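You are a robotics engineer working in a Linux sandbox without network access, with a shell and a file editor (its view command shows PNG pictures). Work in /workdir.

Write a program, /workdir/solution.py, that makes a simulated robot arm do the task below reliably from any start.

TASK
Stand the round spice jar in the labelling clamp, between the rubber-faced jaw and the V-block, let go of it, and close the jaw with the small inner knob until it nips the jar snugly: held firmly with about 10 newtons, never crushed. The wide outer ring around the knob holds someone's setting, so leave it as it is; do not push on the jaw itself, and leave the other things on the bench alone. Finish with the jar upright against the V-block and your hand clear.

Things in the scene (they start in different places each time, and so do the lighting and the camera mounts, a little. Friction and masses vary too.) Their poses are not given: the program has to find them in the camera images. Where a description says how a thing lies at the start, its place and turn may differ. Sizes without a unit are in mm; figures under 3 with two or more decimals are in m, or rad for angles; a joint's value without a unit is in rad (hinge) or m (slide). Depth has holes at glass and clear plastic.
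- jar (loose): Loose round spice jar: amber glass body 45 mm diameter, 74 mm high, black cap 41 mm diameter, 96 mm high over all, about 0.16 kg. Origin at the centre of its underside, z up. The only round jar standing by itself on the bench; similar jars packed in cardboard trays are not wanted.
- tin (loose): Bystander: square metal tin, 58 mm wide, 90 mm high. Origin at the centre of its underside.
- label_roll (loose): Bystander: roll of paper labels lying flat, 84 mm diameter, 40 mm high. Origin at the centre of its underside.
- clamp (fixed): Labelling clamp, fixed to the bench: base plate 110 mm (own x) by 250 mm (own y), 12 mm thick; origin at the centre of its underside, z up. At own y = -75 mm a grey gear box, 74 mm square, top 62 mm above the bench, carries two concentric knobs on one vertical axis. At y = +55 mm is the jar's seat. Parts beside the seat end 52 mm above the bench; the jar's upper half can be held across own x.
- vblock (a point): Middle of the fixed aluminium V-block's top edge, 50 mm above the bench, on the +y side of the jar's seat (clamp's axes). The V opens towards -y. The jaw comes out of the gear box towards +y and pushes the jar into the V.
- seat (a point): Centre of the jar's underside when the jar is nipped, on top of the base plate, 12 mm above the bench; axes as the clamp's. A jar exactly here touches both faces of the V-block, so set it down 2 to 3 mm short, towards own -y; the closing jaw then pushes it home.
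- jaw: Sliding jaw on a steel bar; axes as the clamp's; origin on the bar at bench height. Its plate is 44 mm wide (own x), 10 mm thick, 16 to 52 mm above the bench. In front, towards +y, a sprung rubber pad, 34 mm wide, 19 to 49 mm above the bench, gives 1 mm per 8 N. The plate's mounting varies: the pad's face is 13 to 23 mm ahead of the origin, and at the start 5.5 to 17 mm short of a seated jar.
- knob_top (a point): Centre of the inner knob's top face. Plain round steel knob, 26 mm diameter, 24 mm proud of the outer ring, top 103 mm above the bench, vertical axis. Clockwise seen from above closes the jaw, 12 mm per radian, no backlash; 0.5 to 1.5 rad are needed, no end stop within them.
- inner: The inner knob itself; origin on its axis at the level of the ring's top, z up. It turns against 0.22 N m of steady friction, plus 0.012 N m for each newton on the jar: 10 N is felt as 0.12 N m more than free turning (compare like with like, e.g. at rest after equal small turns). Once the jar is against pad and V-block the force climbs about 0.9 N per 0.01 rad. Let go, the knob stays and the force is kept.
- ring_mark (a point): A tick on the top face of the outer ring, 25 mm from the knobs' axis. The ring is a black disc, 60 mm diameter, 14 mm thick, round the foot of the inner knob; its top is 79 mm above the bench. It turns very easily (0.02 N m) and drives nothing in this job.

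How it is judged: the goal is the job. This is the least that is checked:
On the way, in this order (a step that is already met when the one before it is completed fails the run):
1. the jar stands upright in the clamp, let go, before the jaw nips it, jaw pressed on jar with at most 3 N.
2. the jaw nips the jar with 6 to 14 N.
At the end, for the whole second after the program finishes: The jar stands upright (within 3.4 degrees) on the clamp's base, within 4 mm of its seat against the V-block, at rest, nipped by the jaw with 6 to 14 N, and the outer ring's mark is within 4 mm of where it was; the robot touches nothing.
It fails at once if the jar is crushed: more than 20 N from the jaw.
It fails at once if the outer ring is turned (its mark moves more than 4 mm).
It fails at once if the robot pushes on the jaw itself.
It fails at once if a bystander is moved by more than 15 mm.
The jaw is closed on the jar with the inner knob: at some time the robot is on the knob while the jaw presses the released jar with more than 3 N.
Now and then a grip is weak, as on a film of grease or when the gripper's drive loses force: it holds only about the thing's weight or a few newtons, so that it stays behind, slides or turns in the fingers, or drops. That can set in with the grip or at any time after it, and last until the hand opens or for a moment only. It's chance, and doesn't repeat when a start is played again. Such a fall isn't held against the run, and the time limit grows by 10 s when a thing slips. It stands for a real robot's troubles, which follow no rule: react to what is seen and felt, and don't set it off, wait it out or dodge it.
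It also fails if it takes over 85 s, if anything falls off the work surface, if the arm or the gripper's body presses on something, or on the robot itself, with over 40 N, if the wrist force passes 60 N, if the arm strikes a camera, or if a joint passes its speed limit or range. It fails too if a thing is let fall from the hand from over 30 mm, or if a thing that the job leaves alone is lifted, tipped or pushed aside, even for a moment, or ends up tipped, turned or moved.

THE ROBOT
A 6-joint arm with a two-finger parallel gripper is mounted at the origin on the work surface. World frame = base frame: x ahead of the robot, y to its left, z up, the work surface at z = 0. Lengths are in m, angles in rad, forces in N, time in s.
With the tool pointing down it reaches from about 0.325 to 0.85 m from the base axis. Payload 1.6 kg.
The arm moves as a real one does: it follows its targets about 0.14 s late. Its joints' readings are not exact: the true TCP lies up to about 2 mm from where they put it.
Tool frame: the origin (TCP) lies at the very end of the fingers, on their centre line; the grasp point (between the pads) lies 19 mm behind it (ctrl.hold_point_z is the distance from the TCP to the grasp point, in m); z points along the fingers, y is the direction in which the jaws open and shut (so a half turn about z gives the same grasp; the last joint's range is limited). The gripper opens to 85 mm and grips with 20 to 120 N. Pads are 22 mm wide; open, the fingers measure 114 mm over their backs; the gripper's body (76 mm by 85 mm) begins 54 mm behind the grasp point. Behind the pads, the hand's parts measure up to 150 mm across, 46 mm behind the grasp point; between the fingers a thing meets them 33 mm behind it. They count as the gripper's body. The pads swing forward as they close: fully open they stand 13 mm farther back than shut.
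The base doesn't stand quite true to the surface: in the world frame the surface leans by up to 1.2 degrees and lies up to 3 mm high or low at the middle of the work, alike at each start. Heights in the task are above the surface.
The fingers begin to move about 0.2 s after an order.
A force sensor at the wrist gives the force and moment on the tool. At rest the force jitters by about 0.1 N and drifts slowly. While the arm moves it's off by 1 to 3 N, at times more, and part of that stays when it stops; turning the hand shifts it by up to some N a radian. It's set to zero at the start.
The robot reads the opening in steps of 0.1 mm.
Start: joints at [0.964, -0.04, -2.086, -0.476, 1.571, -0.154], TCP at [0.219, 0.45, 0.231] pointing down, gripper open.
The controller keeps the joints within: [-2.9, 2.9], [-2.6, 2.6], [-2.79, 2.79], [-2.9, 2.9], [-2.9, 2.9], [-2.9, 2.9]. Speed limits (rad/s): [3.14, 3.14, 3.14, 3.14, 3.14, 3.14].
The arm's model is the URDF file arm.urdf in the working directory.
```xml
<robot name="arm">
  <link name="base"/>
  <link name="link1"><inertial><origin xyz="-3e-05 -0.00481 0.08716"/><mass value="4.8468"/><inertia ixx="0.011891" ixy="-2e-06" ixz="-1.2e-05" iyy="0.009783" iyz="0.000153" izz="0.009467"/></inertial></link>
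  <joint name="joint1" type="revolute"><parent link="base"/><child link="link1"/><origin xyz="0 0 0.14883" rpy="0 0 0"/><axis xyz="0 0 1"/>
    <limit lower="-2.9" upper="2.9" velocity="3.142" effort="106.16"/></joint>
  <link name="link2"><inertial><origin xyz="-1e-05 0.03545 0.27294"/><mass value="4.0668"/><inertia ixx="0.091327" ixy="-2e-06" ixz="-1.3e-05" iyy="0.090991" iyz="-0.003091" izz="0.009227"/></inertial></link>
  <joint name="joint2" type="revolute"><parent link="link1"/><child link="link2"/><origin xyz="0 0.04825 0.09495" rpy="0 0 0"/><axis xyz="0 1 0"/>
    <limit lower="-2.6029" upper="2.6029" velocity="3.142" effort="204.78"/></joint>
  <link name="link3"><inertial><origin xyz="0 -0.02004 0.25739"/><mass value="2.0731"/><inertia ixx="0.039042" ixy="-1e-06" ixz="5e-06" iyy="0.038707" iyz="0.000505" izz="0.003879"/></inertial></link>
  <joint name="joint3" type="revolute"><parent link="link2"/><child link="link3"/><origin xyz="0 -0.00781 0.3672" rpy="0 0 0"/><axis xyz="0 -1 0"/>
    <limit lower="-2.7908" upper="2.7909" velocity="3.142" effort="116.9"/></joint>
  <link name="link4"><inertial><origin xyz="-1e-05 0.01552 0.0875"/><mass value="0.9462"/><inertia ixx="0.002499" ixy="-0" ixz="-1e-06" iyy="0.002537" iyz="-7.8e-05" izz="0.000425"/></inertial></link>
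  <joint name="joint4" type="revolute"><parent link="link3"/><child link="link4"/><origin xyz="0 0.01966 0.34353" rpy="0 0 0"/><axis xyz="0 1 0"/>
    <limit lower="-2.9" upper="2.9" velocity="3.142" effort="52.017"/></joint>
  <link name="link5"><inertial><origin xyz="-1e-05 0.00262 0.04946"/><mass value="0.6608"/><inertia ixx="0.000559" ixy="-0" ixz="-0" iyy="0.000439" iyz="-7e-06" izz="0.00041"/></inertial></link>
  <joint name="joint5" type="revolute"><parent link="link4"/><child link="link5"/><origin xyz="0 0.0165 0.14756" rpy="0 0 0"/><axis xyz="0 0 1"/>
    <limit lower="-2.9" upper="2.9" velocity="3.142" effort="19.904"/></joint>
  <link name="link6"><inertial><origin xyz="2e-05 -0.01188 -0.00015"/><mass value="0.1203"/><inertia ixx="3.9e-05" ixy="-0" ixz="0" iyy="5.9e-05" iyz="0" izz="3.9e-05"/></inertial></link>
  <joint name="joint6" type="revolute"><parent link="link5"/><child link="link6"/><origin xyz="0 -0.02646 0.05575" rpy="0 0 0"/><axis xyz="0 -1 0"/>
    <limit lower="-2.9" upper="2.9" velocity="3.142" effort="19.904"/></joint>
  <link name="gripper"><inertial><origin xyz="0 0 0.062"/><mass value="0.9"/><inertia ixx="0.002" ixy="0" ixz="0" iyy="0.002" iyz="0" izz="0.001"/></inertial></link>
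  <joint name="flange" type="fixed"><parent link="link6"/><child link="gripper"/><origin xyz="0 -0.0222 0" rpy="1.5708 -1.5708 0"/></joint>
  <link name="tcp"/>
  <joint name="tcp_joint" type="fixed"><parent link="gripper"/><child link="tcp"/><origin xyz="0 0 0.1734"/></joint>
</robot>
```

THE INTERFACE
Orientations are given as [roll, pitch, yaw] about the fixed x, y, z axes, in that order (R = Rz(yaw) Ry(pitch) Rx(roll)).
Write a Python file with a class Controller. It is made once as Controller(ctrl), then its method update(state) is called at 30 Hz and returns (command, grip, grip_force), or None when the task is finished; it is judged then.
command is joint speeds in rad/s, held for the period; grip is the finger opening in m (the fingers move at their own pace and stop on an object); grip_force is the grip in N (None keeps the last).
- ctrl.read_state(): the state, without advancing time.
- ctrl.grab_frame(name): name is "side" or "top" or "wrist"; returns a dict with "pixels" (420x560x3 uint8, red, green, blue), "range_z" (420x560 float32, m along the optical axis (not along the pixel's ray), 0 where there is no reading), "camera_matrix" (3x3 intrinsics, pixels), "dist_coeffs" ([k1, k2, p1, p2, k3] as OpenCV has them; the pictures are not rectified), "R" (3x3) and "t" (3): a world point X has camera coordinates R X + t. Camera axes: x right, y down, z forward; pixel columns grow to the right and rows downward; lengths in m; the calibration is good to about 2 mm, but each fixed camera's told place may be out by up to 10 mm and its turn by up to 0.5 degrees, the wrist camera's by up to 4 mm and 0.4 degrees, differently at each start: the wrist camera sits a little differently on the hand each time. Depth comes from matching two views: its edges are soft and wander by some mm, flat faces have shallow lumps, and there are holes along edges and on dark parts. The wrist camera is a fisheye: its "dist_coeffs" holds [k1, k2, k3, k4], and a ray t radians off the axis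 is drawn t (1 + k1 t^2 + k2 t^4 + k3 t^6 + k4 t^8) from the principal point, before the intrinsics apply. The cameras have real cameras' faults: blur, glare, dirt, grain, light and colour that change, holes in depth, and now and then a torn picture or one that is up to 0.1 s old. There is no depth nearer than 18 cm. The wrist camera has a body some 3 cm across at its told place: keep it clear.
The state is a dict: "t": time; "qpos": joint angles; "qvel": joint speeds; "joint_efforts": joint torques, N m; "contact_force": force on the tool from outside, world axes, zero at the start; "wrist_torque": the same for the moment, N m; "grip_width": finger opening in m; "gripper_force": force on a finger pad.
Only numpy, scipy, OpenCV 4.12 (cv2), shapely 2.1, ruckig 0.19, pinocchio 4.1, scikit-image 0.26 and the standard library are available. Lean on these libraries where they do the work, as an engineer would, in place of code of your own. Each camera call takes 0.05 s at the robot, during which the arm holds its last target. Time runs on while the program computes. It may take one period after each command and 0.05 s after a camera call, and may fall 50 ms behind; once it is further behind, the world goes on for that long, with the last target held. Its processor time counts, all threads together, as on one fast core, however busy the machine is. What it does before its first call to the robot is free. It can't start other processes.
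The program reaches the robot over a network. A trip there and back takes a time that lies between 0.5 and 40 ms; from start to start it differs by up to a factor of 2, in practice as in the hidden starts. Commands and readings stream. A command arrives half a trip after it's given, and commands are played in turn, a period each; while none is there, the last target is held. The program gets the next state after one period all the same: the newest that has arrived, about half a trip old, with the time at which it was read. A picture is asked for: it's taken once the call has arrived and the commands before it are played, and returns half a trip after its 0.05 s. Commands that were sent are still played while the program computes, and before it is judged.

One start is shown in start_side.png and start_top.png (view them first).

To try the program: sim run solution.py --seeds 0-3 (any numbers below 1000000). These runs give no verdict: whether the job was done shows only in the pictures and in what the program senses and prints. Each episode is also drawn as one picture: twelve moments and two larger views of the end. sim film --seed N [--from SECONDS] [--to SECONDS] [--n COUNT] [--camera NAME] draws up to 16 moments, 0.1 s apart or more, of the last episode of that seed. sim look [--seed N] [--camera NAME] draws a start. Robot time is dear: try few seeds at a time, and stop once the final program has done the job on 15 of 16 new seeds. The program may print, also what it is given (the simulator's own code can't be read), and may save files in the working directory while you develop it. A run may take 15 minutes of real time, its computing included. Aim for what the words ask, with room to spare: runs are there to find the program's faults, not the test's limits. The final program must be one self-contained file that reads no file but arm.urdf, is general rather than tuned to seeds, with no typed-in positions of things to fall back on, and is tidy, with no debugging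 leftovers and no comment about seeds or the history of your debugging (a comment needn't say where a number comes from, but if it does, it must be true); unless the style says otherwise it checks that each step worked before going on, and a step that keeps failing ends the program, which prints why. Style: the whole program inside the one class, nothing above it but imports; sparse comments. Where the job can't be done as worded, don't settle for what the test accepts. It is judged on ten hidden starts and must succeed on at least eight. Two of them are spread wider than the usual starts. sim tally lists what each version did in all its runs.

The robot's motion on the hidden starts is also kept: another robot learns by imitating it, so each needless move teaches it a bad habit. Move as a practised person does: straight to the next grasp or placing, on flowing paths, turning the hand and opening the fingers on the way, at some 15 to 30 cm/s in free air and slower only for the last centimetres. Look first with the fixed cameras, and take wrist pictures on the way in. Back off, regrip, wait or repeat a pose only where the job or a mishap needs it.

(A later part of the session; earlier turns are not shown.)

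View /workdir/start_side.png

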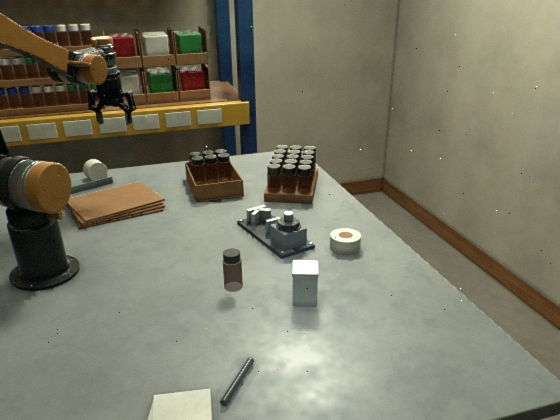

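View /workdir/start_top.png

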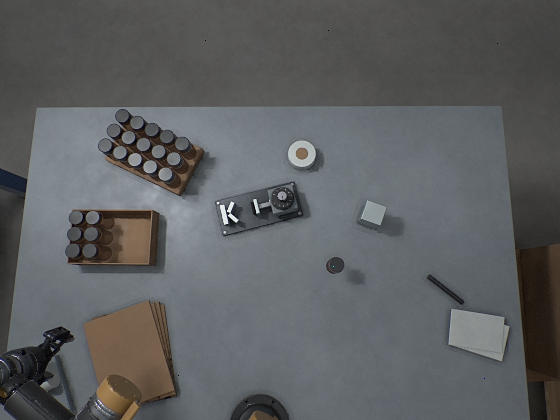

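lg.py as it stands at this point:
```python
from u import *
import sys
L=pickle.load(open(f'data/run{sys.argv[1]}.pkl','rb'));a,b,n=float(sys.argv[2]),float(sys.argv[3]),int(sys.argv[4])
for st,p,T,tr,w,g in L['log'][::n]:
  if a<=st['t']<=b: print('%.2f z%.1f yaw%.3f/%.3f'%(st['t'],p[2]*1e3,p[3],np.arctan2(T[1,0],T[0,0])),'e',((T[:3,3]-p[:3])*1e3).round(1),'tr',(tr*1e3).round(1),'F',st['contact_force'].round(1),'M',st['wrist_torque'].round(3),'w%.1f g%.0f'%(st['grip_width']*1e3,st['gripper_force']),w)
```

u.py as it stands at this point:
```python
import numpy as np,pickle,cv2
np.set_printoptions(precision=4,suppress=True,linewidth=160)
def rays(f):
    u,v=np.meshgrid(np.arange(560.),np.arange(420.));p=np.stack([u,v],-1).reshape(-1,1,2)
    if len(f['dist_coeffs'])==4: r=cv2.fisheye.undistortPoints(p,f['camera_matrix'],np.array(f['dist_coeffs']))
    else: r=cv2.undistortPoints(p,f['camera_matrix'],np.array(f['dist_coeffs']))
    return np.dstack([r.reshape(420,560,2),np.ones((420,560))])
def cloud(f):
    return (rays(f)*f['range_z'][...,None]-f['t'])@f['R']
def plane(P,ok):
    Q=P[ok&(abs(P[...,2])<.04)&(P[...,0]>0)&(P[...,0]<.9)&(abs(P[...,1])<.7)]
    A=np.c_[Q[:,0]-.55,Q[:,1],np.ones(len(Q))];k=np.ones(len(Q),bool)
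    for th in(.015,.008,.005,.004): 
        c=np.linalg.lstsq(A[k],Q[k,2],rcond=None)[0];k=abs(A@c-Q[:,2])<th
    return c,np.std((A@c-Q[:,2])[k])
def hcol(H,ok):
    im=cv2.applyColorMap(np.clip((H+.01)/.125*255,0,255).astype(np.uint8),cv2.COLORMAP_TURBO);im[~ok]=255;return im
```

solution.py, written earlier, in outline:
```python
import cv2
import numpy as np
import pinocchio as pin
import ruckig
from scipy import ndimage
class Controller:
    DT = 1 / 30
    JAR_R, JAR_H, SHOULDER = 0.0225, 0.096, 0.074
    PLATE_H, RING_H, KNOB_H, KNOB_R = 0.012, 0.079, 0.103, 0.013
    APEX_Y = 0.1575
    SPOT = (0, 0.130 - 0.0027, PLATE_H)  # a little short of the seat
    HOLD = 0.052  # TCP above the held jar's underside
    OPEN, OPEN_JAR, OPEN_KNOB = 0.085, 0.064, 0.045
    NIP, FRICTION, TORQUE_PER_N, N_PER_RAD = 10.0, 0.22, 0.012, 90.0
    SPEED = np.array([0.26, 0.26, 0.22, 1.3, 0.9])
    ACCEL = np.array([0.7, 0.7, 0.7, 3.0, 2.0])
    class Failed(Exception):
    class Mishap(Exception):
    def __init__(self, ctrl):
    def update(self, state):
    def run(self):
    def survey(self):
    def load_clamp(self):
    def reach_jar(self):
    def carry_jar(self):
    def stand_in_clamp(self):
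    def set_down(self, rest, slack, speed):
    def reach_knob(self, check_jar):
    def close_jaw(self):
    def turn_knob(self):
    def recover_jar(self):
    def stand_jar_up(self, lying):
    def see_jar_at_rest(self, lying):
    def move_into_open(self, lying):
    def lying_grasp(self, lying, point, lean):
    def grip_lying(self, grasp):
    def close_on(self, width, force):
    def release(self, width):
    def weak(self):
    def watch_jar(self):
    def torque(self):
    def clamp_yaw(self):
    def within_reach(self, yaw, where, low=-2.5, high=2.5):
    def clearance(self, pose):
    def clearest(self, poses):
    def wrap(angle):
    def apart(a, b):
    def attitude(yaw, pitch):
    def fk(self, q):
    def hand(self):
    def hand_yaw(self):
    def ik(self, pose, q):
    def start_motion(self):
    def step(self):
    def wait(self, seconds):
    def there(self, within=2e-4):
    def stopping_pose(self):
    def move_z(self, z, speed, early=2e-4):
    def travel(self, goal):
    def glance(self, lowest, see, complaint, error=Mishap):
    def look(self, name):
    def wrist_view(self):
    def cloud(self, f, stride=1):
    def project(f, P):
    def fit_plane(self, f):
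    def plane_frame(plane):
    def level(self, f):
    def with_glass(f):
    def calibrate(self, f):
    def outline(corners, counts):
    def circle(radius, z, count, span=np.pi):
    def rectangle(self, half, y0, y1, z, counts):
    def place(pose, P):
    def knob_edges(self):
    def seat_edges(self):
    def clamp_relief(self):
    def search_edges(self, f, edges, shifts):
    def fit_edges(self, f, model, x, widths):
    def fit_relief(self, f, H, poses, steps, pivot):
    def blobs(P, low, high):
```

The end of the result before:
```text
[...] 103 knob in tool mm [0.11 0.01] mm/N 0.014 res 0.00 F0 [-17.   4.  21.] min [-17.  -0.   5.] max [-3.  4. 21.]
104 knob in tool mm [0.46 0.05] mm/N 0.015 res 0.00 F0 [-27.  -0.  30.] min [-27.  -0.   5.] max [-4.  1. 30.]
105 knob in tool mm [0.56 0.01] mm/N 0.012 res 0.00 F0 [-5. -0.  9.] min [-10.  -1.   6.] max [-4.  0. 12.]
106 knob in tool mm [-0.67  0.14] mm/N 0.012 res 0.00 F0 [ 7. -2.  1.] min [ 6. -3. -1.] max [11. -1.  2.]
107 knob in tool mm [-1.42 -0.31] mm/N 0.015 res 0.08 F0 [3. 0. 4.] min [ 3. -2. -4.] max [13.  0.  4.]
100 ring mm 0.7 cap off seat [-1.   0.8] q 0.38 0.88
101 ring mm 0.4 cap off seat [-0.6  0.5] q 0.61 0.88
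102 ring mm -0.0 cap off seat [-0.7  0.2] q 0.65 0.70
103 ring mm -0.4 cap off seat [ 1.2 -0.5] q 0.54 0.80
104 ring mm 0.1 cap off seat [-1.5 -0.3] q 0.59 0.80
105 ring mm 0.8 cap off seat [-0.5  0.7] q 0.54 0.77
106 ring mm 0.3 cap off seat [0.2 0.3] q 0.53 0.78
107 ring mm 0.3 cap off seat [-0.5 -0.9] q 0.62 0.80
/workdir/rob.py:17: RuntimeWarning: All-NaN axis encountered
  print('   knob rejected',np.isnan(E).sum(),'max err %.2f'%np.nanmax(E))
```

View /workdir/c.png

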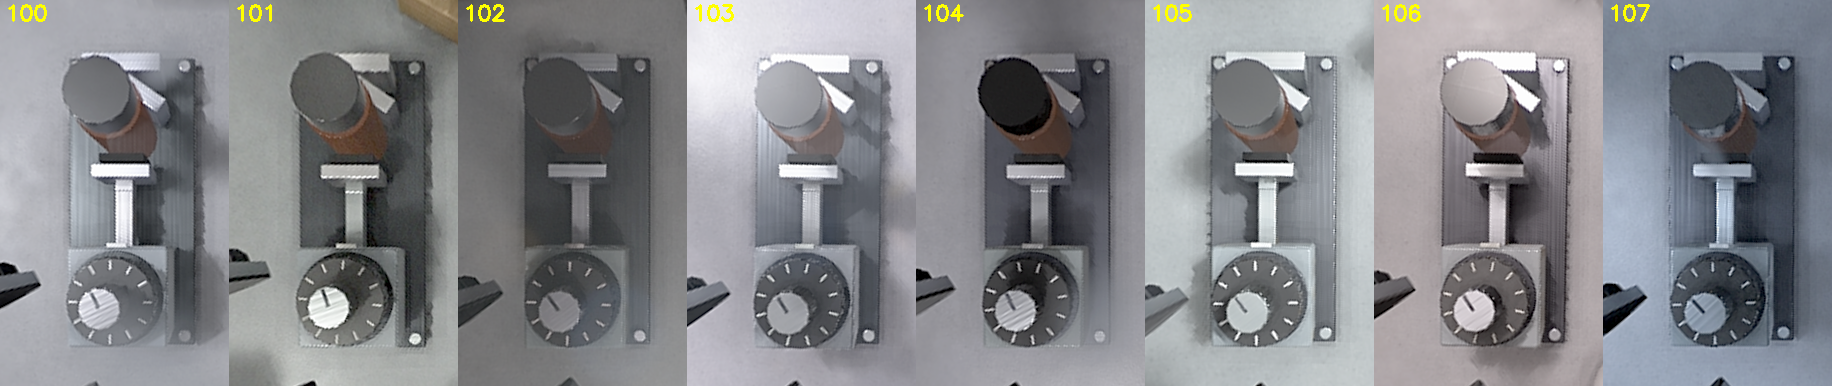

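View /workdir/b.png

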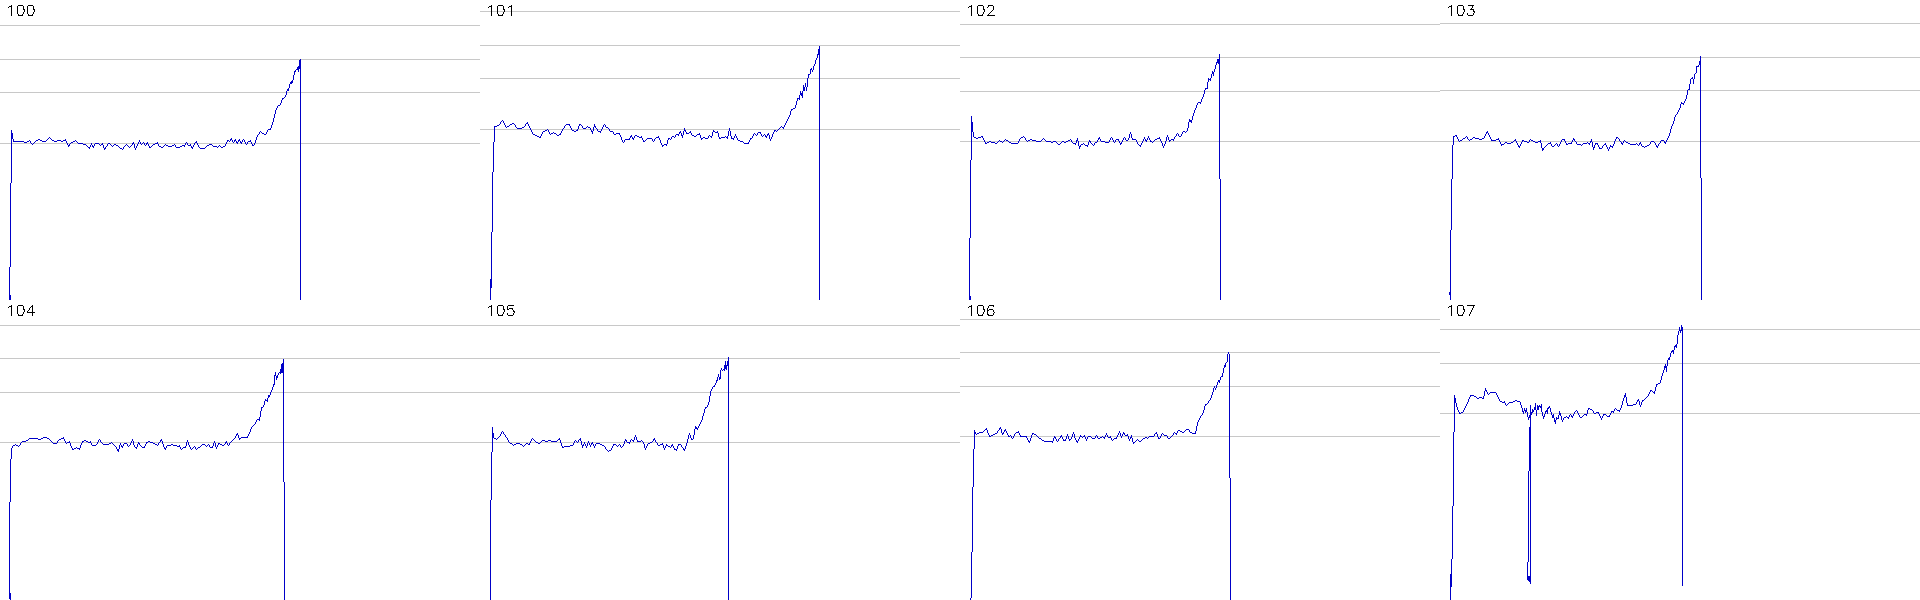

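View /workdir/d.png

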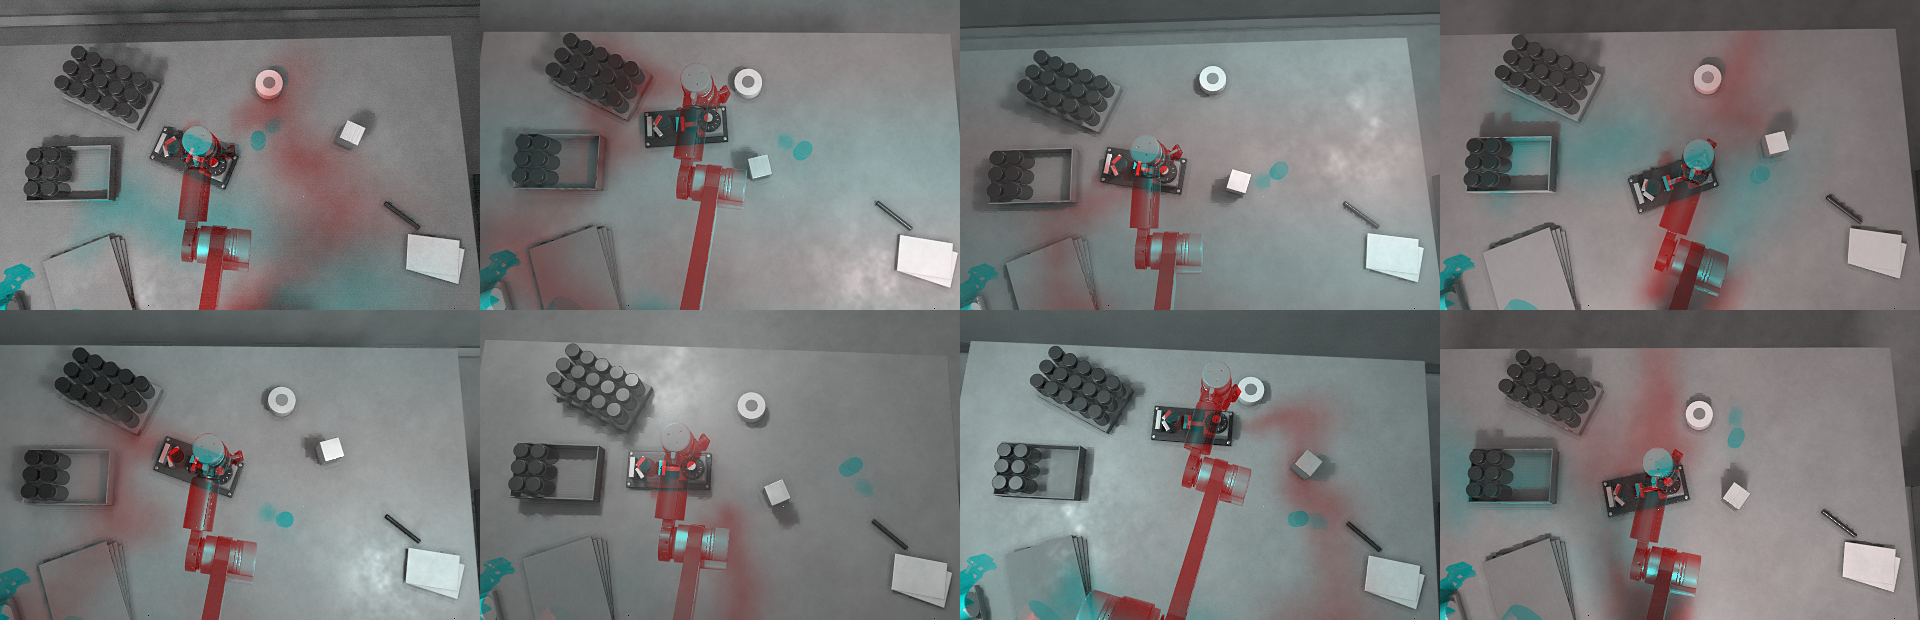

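```bash
cd /workdir; python3 lg.py 104 11.3 14.6 3 | cut -c1-150; echo; python3 lg.py 102 12.2 14.4 4 | cut -c1-150; echo; python3 lg.py 107 13.5 20.5 5 | cut -c1-150; python3 - <<'E'
from u import *
from solution import Controller
c=Controller(None)
for s in range(100,108):
  L=pickle.load(open(f'data/run{s}.pkl','rb'));K=[g for g in L['log'] if 'turn_knob' in g[4]];G=[g for g in L['log'] if g[4]=='close_jaw/close_on'][0]
  A=np.vstack([np.c_[np.eye(2),-g[2][:2,:2],-g[0]['contact_force'][:2]] for g in K]);b=np.concatenate([g[2][:2,3] for g in K]);x=np.linalg.lstsq(A,b,rcond=None)[0]
  F=[f[3][0][:2] for f in L['fits'] if f[1]=='fit_clamp'];R=G[2][:2,:2]
  print(s,'tool-frame err: seatfit',((F[0]-x[:2])@R*1e3).round(1),'knobfit',((F[-1]-x[:2])@R*1e3).round(1),'hand',((G[2][:2,3]-x[:2])@R*1e3).round(1))
E
```

```text
11.32 z135.0 yaw1.239/1.240 e [ 9.2 33.   0.2] tr [-0.4 -0.8  0. ] F [ 0.3 -0.5 -0.4] M [ 0.026 -0.002 -0.004] w63.9 g0 load_clamp/reach_knob/travel
11.42 z135.0 yaw1.239/1.237 e [ 9.2 21.7  0.2] tr [-0.4 -0.8  0. ] F [-0.3  0.4 -0.1] M [-0.036  0.007  0.005] w63.9 g0 load_clamp/reach_knob/travel
11.52 z135.0 yaw1.239/1.237 e [ 7.3 10.8  0.3] tr [-0.4 -0.8  0. ] F [-0.1  0.1 -0.6] M [-0.043  0.003  0.013] w63.9 g0 load_clamp/reach_knob/travel
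11.62 z134.2 yaw1.239/1.238 e [3.  2.9 1.2] tr [-0.4 -0.8  0. ] F [-0.5 -0.4  0.3] M [-0.032  0.021  0.002] w63.9 g0 load_clamp/reach_knob/glance/wait
11.72 z132.2 yaw1.239/1.239 e [0.9 0.2 2.9] tr [-0.4 -0.8  0. ] F [-0.4 -0.   0.1] M [-0.005  0.007 -0.001] w63.9 g0 load_clamp/reach_knob/glance/wait
11.82 z130.2 yaw1.239/1.240 e [ 0.4 -0.2  4.4] tr [-0.5 -0.8  0. ] F [-0.4  0.6  0.3] M [-0.001  0.005  0.003] w55.8 g0 load_clamp/reach_knob/move_z
11.97 z126.1 yaw1.239/1.240 e [0.6 0.8 6.5] tr [-0.5 -0.8  0. ] F [-0.6  0.3 -0.1] M [ 0.006  0.002 -0.006] w45.0 g0 load_clamp/reach_knob/move_z
12.07 z119.3 yaw1.239/1.241 e [ 0.6  0.5 10.4] tr [-0.5 -0.8  0. ] F [-0.9  0.2  0.6] M [ 0.006  0.    -0.003] w45.0 g0 load_clamp/reach_knob/move_z
12.17 z112.3 yaw1.239/1.240 e [ 0.3  0.1 11.8] tr [-0.6 -0.8  0. ] F [-0.4  0.2 -0.6] M [ 0.004 -0.003  0.002] w45.0 g0 load_clamp/reach_knob/move_z
12.27 z105.3 yaw1.239/1.240 e [ 0.1 -0.1 12. ] tr [-0.6 -0.8  0. ] F [0.5 0.7 0.1] M [ 0.008 -0.004  0.006] w45.0 g0 load_clamp/reach_knob/move_z
12.37 z98.3 yaw1.239/1.240 e [-0.  -0.1 11.9] tr [-0.6 -0.7  0. ] F [ 0.  -0.2  0.6] M [0.001 0.007 0.001] w45.0 g0 load_clamp/reach_knob/move_z
12.47 z91.3 yaw1.239/1.240 e [-0.  -0.1 11.9] tr [-0.6 -0.7  0. ] F [-0.3  0.   0.9] M [ 0.007  0.002 -0.001] w45.0 g0 load_clamp/reach_knob/move_z
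12.57 z86.2 yaw1.239/1.240 e [-0.  -0.1 10. ] tr [-0.6 -0.7  0. ] F [-0.2  0.2 -0.5] M [0.01  0.003 0.006] w45.0 g0 load_clamp/reach_knob/move_z
12.67 z85.4 yaw1.239/1.240 e [-0.2 -0.1  4.6] tr [-0.6 -0.7  0. ] F [-0.  -0.  -0.6] M [ 0.001  0.001 -0.001] w45.0 g0 close_jaw
12.77 z85.4 yaw1.239/1.240 e [-0.2 -0.   1.6] tr [-0.6 -0.7  0. ] F [-0.2  0.3 -0.1] M [ 0.004  0.004 -0.004] w45.0 g0 close_jaw
12.87 z85.4 yaw1.239/1.240 e [-0.  -0.1  0.8] tr [-0.6 -0.7  0. ] F [0.  0.5 0.2] M [ 0.002 -0.004  0.006] w45.0 g0 close_jaw
12.97 z85.4 yaw1.239/1.240 e [ 0.1 -0.1  0.7] tr [-0.6 -0.7  0. ] F [0.1 0.2 0.2] M [-0.001  0.     0.005] w45.0 g0 close_jaw/close_on
13.07 z85.4 yaw1.239/1.240 e [ 0.1 -0.1  0.6] tr [-0.6 -0.7  0. ] F [ 0.  0. -0.] M [0.005 0.004 0.001] w45.0 g0 close_jaw/close_on
13.17 z85.4 yaw1.239/1.240 e [ 0.  -0.1  0.6] tr [-0.6 -0.7  0. ] F [ 0.2  0.1 -0. ] M [-0.001 -0.003 -0.   ] w36.7 g0 close_jaw/close_on
13.27 z85.4 yaw1.239/1.243 e [-0.3  0.4  0.7] tr [-0.6 -0.7  0. ] F [-31.8  -1.5  30.3] M [-0.435  6.496 -0.037] w23.8 g69 close_jaw/close_on
13.37 z85.4 yaw1.239/1.243 e [-0.4  0.3  0.7] tr [-0.7 -0.7  0.1] F [-27.2  -0.1  29.6] M [ 0.004  5.402 -0.016] w23.8 g70 close_jaw/turn_knob
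13.47 z85.4 yaw1.230/1.243 e [-0.5  0.3  0.7] tr [-1.1 -0.7  0.5] F [-24.7   0.5  26.6] M [ 0.093  4.905 -0.003] w23.8 g69 close_jaw/turn_knob
13.57 z85.4 yaw1.197/1.239 e [-0.6  0.3  0.8] tr [-1.4 -0.7  0.8] F [-17.5   0.3  19. ] M [0.046 3.478 0.144] w23.8 g68 close_jaw/turn_knob
13.67 z85.4 yaw1.155/1.219 e [-0.7  0.3  0.9] tr [-1.5 -0.7  1. ] F [-11.    0.5  12.6] M [0.056 2.232 0.195] w23.8 g68 close_jaw/turn_knob
13.77 z85.4 yaw1.115/1.185 e [-0.7  0.3  0.9] tr [-1.6 -0.7  1.1] F [-7.2  0.2  8.4] M [0.05  1.488 0.209] w23.8 g68 close_jaw/turn_knob
13.87 z85.4 yaw1.079/1.146 e [-0.8  0.3  0.9] tr [-1.6 -0.7  1.1] F [-5.6  0.3  7.4] M [0.048 1.169 0.218] w23.7 g68 close_jaw/turn_knob
13.97 z85.4 yaw1.045/1.109 e [-0.8  0.3  0.9] tr [-1.6 -0.7  1.1] F [-5.   0.2  6. ] M [0.052 1.079 0.221] w23.7 g68 close_jaw/turn_knob
14.07 z85.4 yaw1.011/1.073 e [-0.8  0.3  0.9] tr [-1.6 -0.7  1.1] F [-4.7  0.3  6.9] M [0.06  1.052 0.212] w23.7 g68 close_jaw/turn_knob
14.17 z85.4 yaw0.975/1.039 e [-0.8  0.4  0.9] tr [-1.6 -0.7  1.2] F [-5.1  0.5  6.7] M [0.067 1.06  0.212] w23.7 g68 close_jaw/turn_knob
14.27 z85.4 yaw0.944/1.004 e [-0.8  0.4  0.9] tr [-1.6 -0.7  1.2] F [-5.2  0.2  6.9] M [0.087 1.081 0.206] w23.7 g68 close_jaw/turn_knob
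14.37 z85.4 yaw0.922/0.971 e [-0.8  0.4  0.9] tr [-1.6 -0.7  1.2] F [-5.4  0.1  6.3] M [0.094 1.086 0.217] w23.7 g68 close_jaw/turn_knob
14.47 z85.4 yaw0.900/0.944 e [-0.9  0.4  0.9] tr [-1.6 -0.7  1.2] F [-5.1  0.2  6.6] M [0.105 1.086 0.208] w23.7 g68 close_jaw/turn_knob
14.57 z85.4 yaw0.878/0.921 e [-0.9  0.4  0.9] tr [-1.6 -0.7  1.2] F [-5.   0.1  6.7] M [0.108 1.099 0.218] w23.7 g68 close_jaw/turn_knob

12.32 z130.9 yaw1.401/1.401 e [ 0.4 -0.1  3.9] tr [-0.4 -0.8  0. ] F [-0.   0.1 -0.3] M [0.001 0.002 0.005] w60.5 g0 load_clamp/reach_knob/glance/wait
12.50 z126.1 yaw1.401/1.402 e [1.4 0.7 6.4] tr [-0.4 -0.8  0. ] F [0.1 0.1 0.1] M [ 0.009 -0.    -0.002] w45.0 g0 load_clamp/reach_knob/move_z
12.63 z116.9 yaw1.401/1.402 e [ 0.9  0.4 11.1] tr [-0.4 -0.8  0. ] F [-0.5  0.1  0.8] M [ 0.005  0.012 -0.001] w45.0 g0 load_clamp/reach_knob/move_z
12.77 z107.6 yaw1.401/1.402 e [ 0.2  0.  11.9] tr [-0.5 -0.8  0. ] F [-0.1 -0.5 -0.4] M [ 0.001  0.    -0.004] w45.0 g0 load_clamp/reach_knob/move_z
12.90 z98.3 yaw1.401/1.402 e [ 0.  -0.1 11.9] tr [-0.5 -0.8  0. ] F [ 0.6 -0.4  0.7] M [ 0.007 -0.002  0.001] w45.0 g0 load_clamp/reach_knob/move_z
13.03 z90.4 yaw1.401/1.402 e [-0.  -0.1 10.4] tr [-0.5 -0.7  0. ] F [-0.1 -0.1 -0.5] M [0.004 0.001 0.001] w45.0 g0 load_clamp/reach_knob/move_z
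13.17 z89.3 yaw1.401/1.402 e [-0.2 -0.1  3.6] tr [-0.5 -0.7  0. ] F [-0.5 -0.3 -0.3] M [ 0.009 -0.002  0.004] w45.0 g0 close_jaw
13.30 z89.3 yaw1.401/1.402 e [-0.1 -0.1  1. ] tr [-0.5 -0.7  0. ] F [0.  0.1 0.1] M [ 0.003  0.005 -0.002] w45.0 g0 close_jaw
13.43 z89.3 yaw1.401/1.402 e [ 0.1 -0.1  0.7] tr [-0.5 -0.7  0. ] F [-0.   0.3 -0. ] M [ 0.005 -0.002  0.003] w45.0 g0 close_jaw/close_on
13.57 z89.3 yaw1.401/1.402 e [ 0.  -0.1  0.6] tr [-0.5 -0.7  0. ] F [-0.3  0.3  0.1] M [ 0.005  0.004 -0.001] w45.0 g0 close_jaw/close_on
13.70 z89.3 yaw1.401/1.402 e [ 0.  -0.1  0.6] tr [-0.5 -0.7  0. ] F [-0.3  0.2 -0.1] M [ 0.007  0.001 -0.001] w26.7 g0 close_jaw/close_on
13.83 z89.3 yaw1.400/1.403 e [0.  0.  0.7] tr [-0.6 -0.7  0.1] F [-18.5  -0.3  22.1] M [-0.071  3.605 -0.037] w23.7 g71 close_jaw/turn_knob
13.97 z89.3 yaw1.382/1.403 e [-0.   0.   0.8] tr [-0.9 -0.7  0.5] F [-16.6  -0.9  19.9] M [-0.201  3.213 -0.041] w23.7 g71 close_jaw/turn_knob
14.10 z89.3 yaw1.330/1.388 e [-0.1  0.   0.8] tr [-1.1 -0.7  0.8] F [-9.4 -0.6 12.7] M [-0.152  1.964  0.21 ] w23.7 g70 close_jaw/turn_knob
14.23 z89.3 yaw1.279/1.345 e [-0.2  0.   0.9] tr [-1.1 -0.7  0.9] F [-6.8 -0.5  9.1] M [-0.094  1.332  0.208] w23.7 g70 close_jaw/turn_knob
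14.37 z89.3 yaw1.241/1.297 e [-0.3  0.   0.9] tr [-1.1 -0.7  0.9] F [-5.8 -0.5  7.6] M [-0.062  1.197  0.213] w23.7 g70 close_jaw/turn_knob

13.56 z86.9 yaw1.799/1.800 e [-0.2 -0.   1.3] tr [-0.7 -0.6  0. ] F [0.4 0.7 0.1] M [-0.009 -0.004  0.032] w45.0 g0 close_jaw
13.72 z86.9 yaw1.799/1.800 e [-0.1 -0.1  0.7] tr [-0.7 -0.6  0. ] F [0.4 0.3 0.1] M [-0.004 -0.006  0.028] w45.0 g0 close_jaw/close_on
13.89 z86.9 yaw1.799/1.800 e [-0.1 -0.1  0.6] tr [-0.7 -0.6  0. ] F [0.7 0.3 0.2] M [-0.006 -0.002  0.022] w41.4 g0 close_jaw/close_on
14.06 z86.9 yaw1.799/1.797 e [0.6 0.2 1.1] tr [-0.7 -0.6  0. ] F [2.6 0.3 3.1] M [-0.042 -0.107 -0.094] w23.5 g71 close_jaw/close_on
14.22 z86.9 yaw1.790/1.797 e [0.6 0.2 1.1] tr [-0.7 -0.6  0. ] F [3.  0.2 4.1] M [-0.082 -0.313 -0.094] w23.5 g71 close_jaw/turn_knob
14.39 z86.9 yaw1.728/1.785 e [0.6 0.2 1.1] tr [-0.7 -0.6  0. ] F [ 4.3 -0.2  3.9] M [-0.125 -0.574  0.297] w23.5 g71 close_jaw/turn_knob
14.56 z86.9 yaw1.665/1.728 e [0.7 0.3 1.1] tr [-0.7 -0.6  0. ] F [8.3 0.3 2.4] M [-0.263 -1.259  0.301] w23.5 g71 close_jaw/turn_knob
14.72 z86.9 yaw1.627/1.672 e [0.7 0.3 1.2] tr [-0.6 -0.6  0. ] F [11.5 -1.4  0.3] M [-0.381 -1.9    0.316] w23.5 g71 close_jaw/turn_knob
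14.89 z86.9 yaw1.586/1.629 e [0.8 0.3 1.2] tr [-0.4 -0.6  0. ] F [12.5 -1.7 -0.9] M [-0.434 -2.167  0.307] w23.5 g70 close_jaw/turn_knob
15.06 z86.9 yaw1.546/1.589 e [0.9 0.3 1.2] tr [-0.2 -0.6  0. ] F [10.7 -0.9  0.9] M [-0.351 -1.761  0.295] w23.5 g70 close_jaw/turn_knob
15.22 z86.9 yaw1.521/1.549 e [0.9 0.3 1.2] tr [-0.1 -0.6  0. ] F [ 9.5 -1.2  1.5] M [-0.293 -1.484  0.292] w23.5 g70 close_jaw/turn_knob
15.39 z86.9 yaw1.508/1.525 e [1.  0.3 1.1] tr [ 0.  -0.6  0. ] F [ 7.9 -1.1  2.6] M [-0.258 -1.288  0.282] w23.5 g70 close_jaw/release
15.56 z86.9 yaw1.513/1.513 e [1.  0.3 1.1] tr [ 0.  -0.6  0. ] F [ 7.7 -1.   3.3] M [-0.229 -1.185  0.269] w23.5 g71 close_jaw/release
15.72 z86.9 yaw1.525/1.515 e [-0.1  0.3 -0.1] tr [ 0.  -0.6  0. ] F [ 0.6  0.3 -0.2] M [0.01  0.016 0.03 ] w41.7 g0 close_jaw
15.89 z86.9 yaw1.521/1.523 e [-0.1  0.1 -0.1] tr [ 0.  -0.6  0. ] F [0.7 0.6 0. ] M [-0.002  0.01   0.038] w45.0 g0 close_jaw
16.06 z86.9 yaw1.521/1.523 e [-0.2  0.  -0.1] tr [ 0.  -0.6  0. ] F [0.4 0.4 0.2] M [0.    0.01  0.031] w45.0 g0 close_jaw/close_on
16.23 z86.9 yaw1.521/1.523 e [-0.2 -0.  -0.1] tr [ 0.  -0.6  0. ] F [ 0.4  0.4 -0. ] M [-0.007  0.005  0.043] w31.7 g0 close_jaw/close_on
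16.39 z86.9 yaw1.521/1.522 e [ 0.9 -0.1  0.7] tr [ 0.  -0.6  0. ] F [ 6.2 -0.6 -1.3] M [-0.157 -0.757  0.036] w23.6 g71 close_jaw/turn_knob
16.56 z86.9 yaw1.510/1.521 e [ 0.9 -0.1  0.7] tr [ 0.  -0.6  0. ] F [ 6.4 -0.4 -1.2] M [-0.162 -0.752  0.071] w23.6 g71 close_jaw/turn_knob
16.73 z86.9 yaw1.496/1.512 e [ 0.9 -0.1  0.7] tr [ 0.  -0.6  0. ] F [ 6.6 -0.4 -1.8] M [-0.176 -0.839  0.268] w23.6 g71 close_jaw/turn_knob
16.89 z86.9 yaw1.483/1.499 e [ 0.9 -0.1  0.7] tr [ 0.  -0.6  0. ] F [ 7.6 -0.8 -2.3] M [-0.171 -0.975  0.281] w23.6 g71 close_jaw/turn_knob
17.06 z86.9 yaw1.470/1.486 e [ 1.  -0.1  0.7] tr [ 0.1 -0.6  0. ] F [ 7.8 -0.4 -2.5] M [-0.162 -1.011  0.281] w23.6 g71 close_jaw/turn_knob
17.23 z86.9 yaw1.456/1.472 e [ 1.  -0.1  0.7] tr [ 0.1 -0.6  0. ] F [ 7.9 -0.6 -3.1] M [-0.145 -1.047  0.281] w23.6 g71 close_jaw/turn_knob
17.39 z86.9 yaw1.443/1.459 e [ 1.  -0.1  0.7] tr [ 0.1 -0.6  0. ] F [ 7.1 -0.5 -2.2] M [-0.108 -0.923  0.276] w23.6 g71 close_jaw/turn_knob
17.56 z86.9 yaw1.430/1.446 e [ 1.  -0.1  0.7] tr [ 0.1 -0.6  0. ] F [ 7.2 -0.5 -2.3] M [-0.088 -0.911  0.285] w23.6 g71 close_jaw/turn_knob
17.73 z86.9 yaw1.416/1.432 e [ 1.  -0.1  0.7] tr [ 0.2 -0.6  0. ] F [ 6.9 -0.4 -2.5] M [-0.081 -0.912  0.273] w23.6 g71 close_jaw/turn_knob
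17.89 z86.9 yaw1.391/1.418 e [ 1.1 -0.1  0.7] tr [ 0.2 -0.6  0. ] F [ 6.9 -0.4 -2.7] M [-0.056 -0.913  0.268] w23.6 g71 close_jaw/turn_knob
18.06 z86.9 yaw1.354/1.391 e [ 1.1 -0.1  0.7] tr [ 0.2 -0.6  0. ] F [ 7.7 -0.1 -3.3] M [-0.034 -0.987  0.269] w23.6 g71 close_jaw/turn_knob
18.23 z86.9 yaw1.317/1.356 e [ 1.1 -0.1  0.7] tr [ 0.2 -0.6  0. ] F [ 7.6 -0.6 -3.4] M [-0.026 -1.053  0.278] w23.6 g71 close_jaw/turn_knob
18.39 z86.9 yaw1.281/1.319 e [ 1.2 -0.1  0.7] tr [ 0.3 -0.6  0. ] F [ 8.1 -0.2 -3.8] M [-0.008 -1.086  0.275] w23.6 g71 close_jaw/turn_knob
18.56 z86.9 yaw1.244/1.283 e [ 1.2 -0.1  0.7] tr [ 0.3 -0.6  0. ] F [ 8.4 -0.2 -3.6] M [ 0.018 -1.092  0.276] w23.6 g71 close_jaw/turn_knob
18.73 z86.9 yaw1.207/1.246 e [ 1.3 -0.1  0.7] tr [ 0.4 -0.6  0. ] F [ 7.9 -0.3 -3.5] M [ 0.016 -1.088  0.275] w23.6 g71 close_jaw/turn_knob
18.89 z86.9 yaw1.171/1.209 e [ 1.3 -0.1  0.7] tr [ 0.4 -0.6  0. ] F [ 8.2 -0.3 -3.8] M [ 0.018 -1.096  0.284] w23.6 g71 close_jaw/turn_knob
19.06 z86.9 yaw1.134/1.173 e [ 1.4 -0.1  0.7] tr [ 0.5 -0.6  0. ] F [ 8.2 -0.6 -3.3] M [ 0.012 -1.087  0.305] w23.6 g71 close_jaw/turn_knob
19.23 z86.9 yaw1.097/1.136 e [ 1.4 -0.1  0.7] tr [ 0.5 -0.6  0. ] F [ 8.1 -0.8 -3.8] M [ 0.011 -1.079  0.29 ] w23.6 g71 close_jaw/turn_knob
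19.39 z86.9 yaw1.061/1.099 e [ 1.5 -0.1  0.7] tr [ 0.6 -0.6  0. ] F [ 8.3 -0.5 -3.5] M [-0.01  -1.056  0.299] w23.6 g71 close_jaw/turn_knob
19.56 z86.9 yaw1.026/1.063 e [ 1.5 -0.2  0.7] tr [ 0.6 -0.6  0. ] F [ 7.7 -0.7 -3.3] M [-0.04  -1.035  0.318] w23.6 g71 close_jaw/turn_knob
19.73 z86.9 yaw1.011/1.031 e [ 1.6 -0.2  0.7] tr [ 0.7 -0.6  0. ] F [ 7.2 -1.2 -3.9] M [-0.066 -1.035  0.345] w23.6 g71 close_jaw/turn_knob
19.89 z86.9 yaw0.998/1.014 e [ 1.6 -0.2  0.7] tr [ 0.7 -0.6  0. ] F [ 7.4 -1.5 -3.6] M [-0.083 -1.018  0.36 ] w23.6 g71 close_jaw/turn_knob
20.06 z86.9 yaw0.984/1.000 e [ 1.6 -0.2  0.7] tr [ 0.7 -0.6  0. ] F [ 6.9 -1.5 -3.5] M [-0.1   -0.986  0.37 ] w23.6 g71 close_jaw/turn_knob
20.23 z86.9 yaw0.971/0.987 e [ 1.7 -0.2  0.7] tr [ 0.7 -0.6  0. ] F [ 7.  -1.6 -3.1] M [-0.118 -0.98   0.384] w23.6 g71 close_jaw/turn_knob
20.39 z86.9 yaw0.968/0.974 e [ 1.7 -0.2  0.7] tr [ 0.7 -0.6  0. ] F [ 7.3 -1.8 -3.5] M [-0.14  -0.972  0.394] w23.6 g71 close_jaw/release
100 tool-frame err: seatfit [0.8 0.2] knobfit [-0.4  0.1] hand [-0.5  0.2]
101 tool-frame err: seatfit [ 0.  -0.2] knobfit [-1.  -0.5] hand [-1.1 -0.6]
102 tool-frame err: seatfit [0.2 1.4] knobfit [-1.   0.2] hand [-1.1  0.3]
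103 tool-frame err: seatfit [-0.   0.9] knobfit [-0.2  0.5] hand [-0.1  0.3]
104 tool-frame err: seatfit [0.7 0.9] knobfit [-0.5  0.8] hand [-0.5  0.9]
105 tool-frame err: seatfit [0.1 1.5] knobfit [-0.5 -0.3] hand [-0.6 -0.2]
106 tool-frame err: seatfit [ 0.9 -0.9] knobfit [ 0.7 -1. ] hand [ 0.6 -1. ]
107 tool-frame err: seatfit [1.1 1. ] knobfit [ 1.4 -0.4] hand [ 1.4 -0.5]
```

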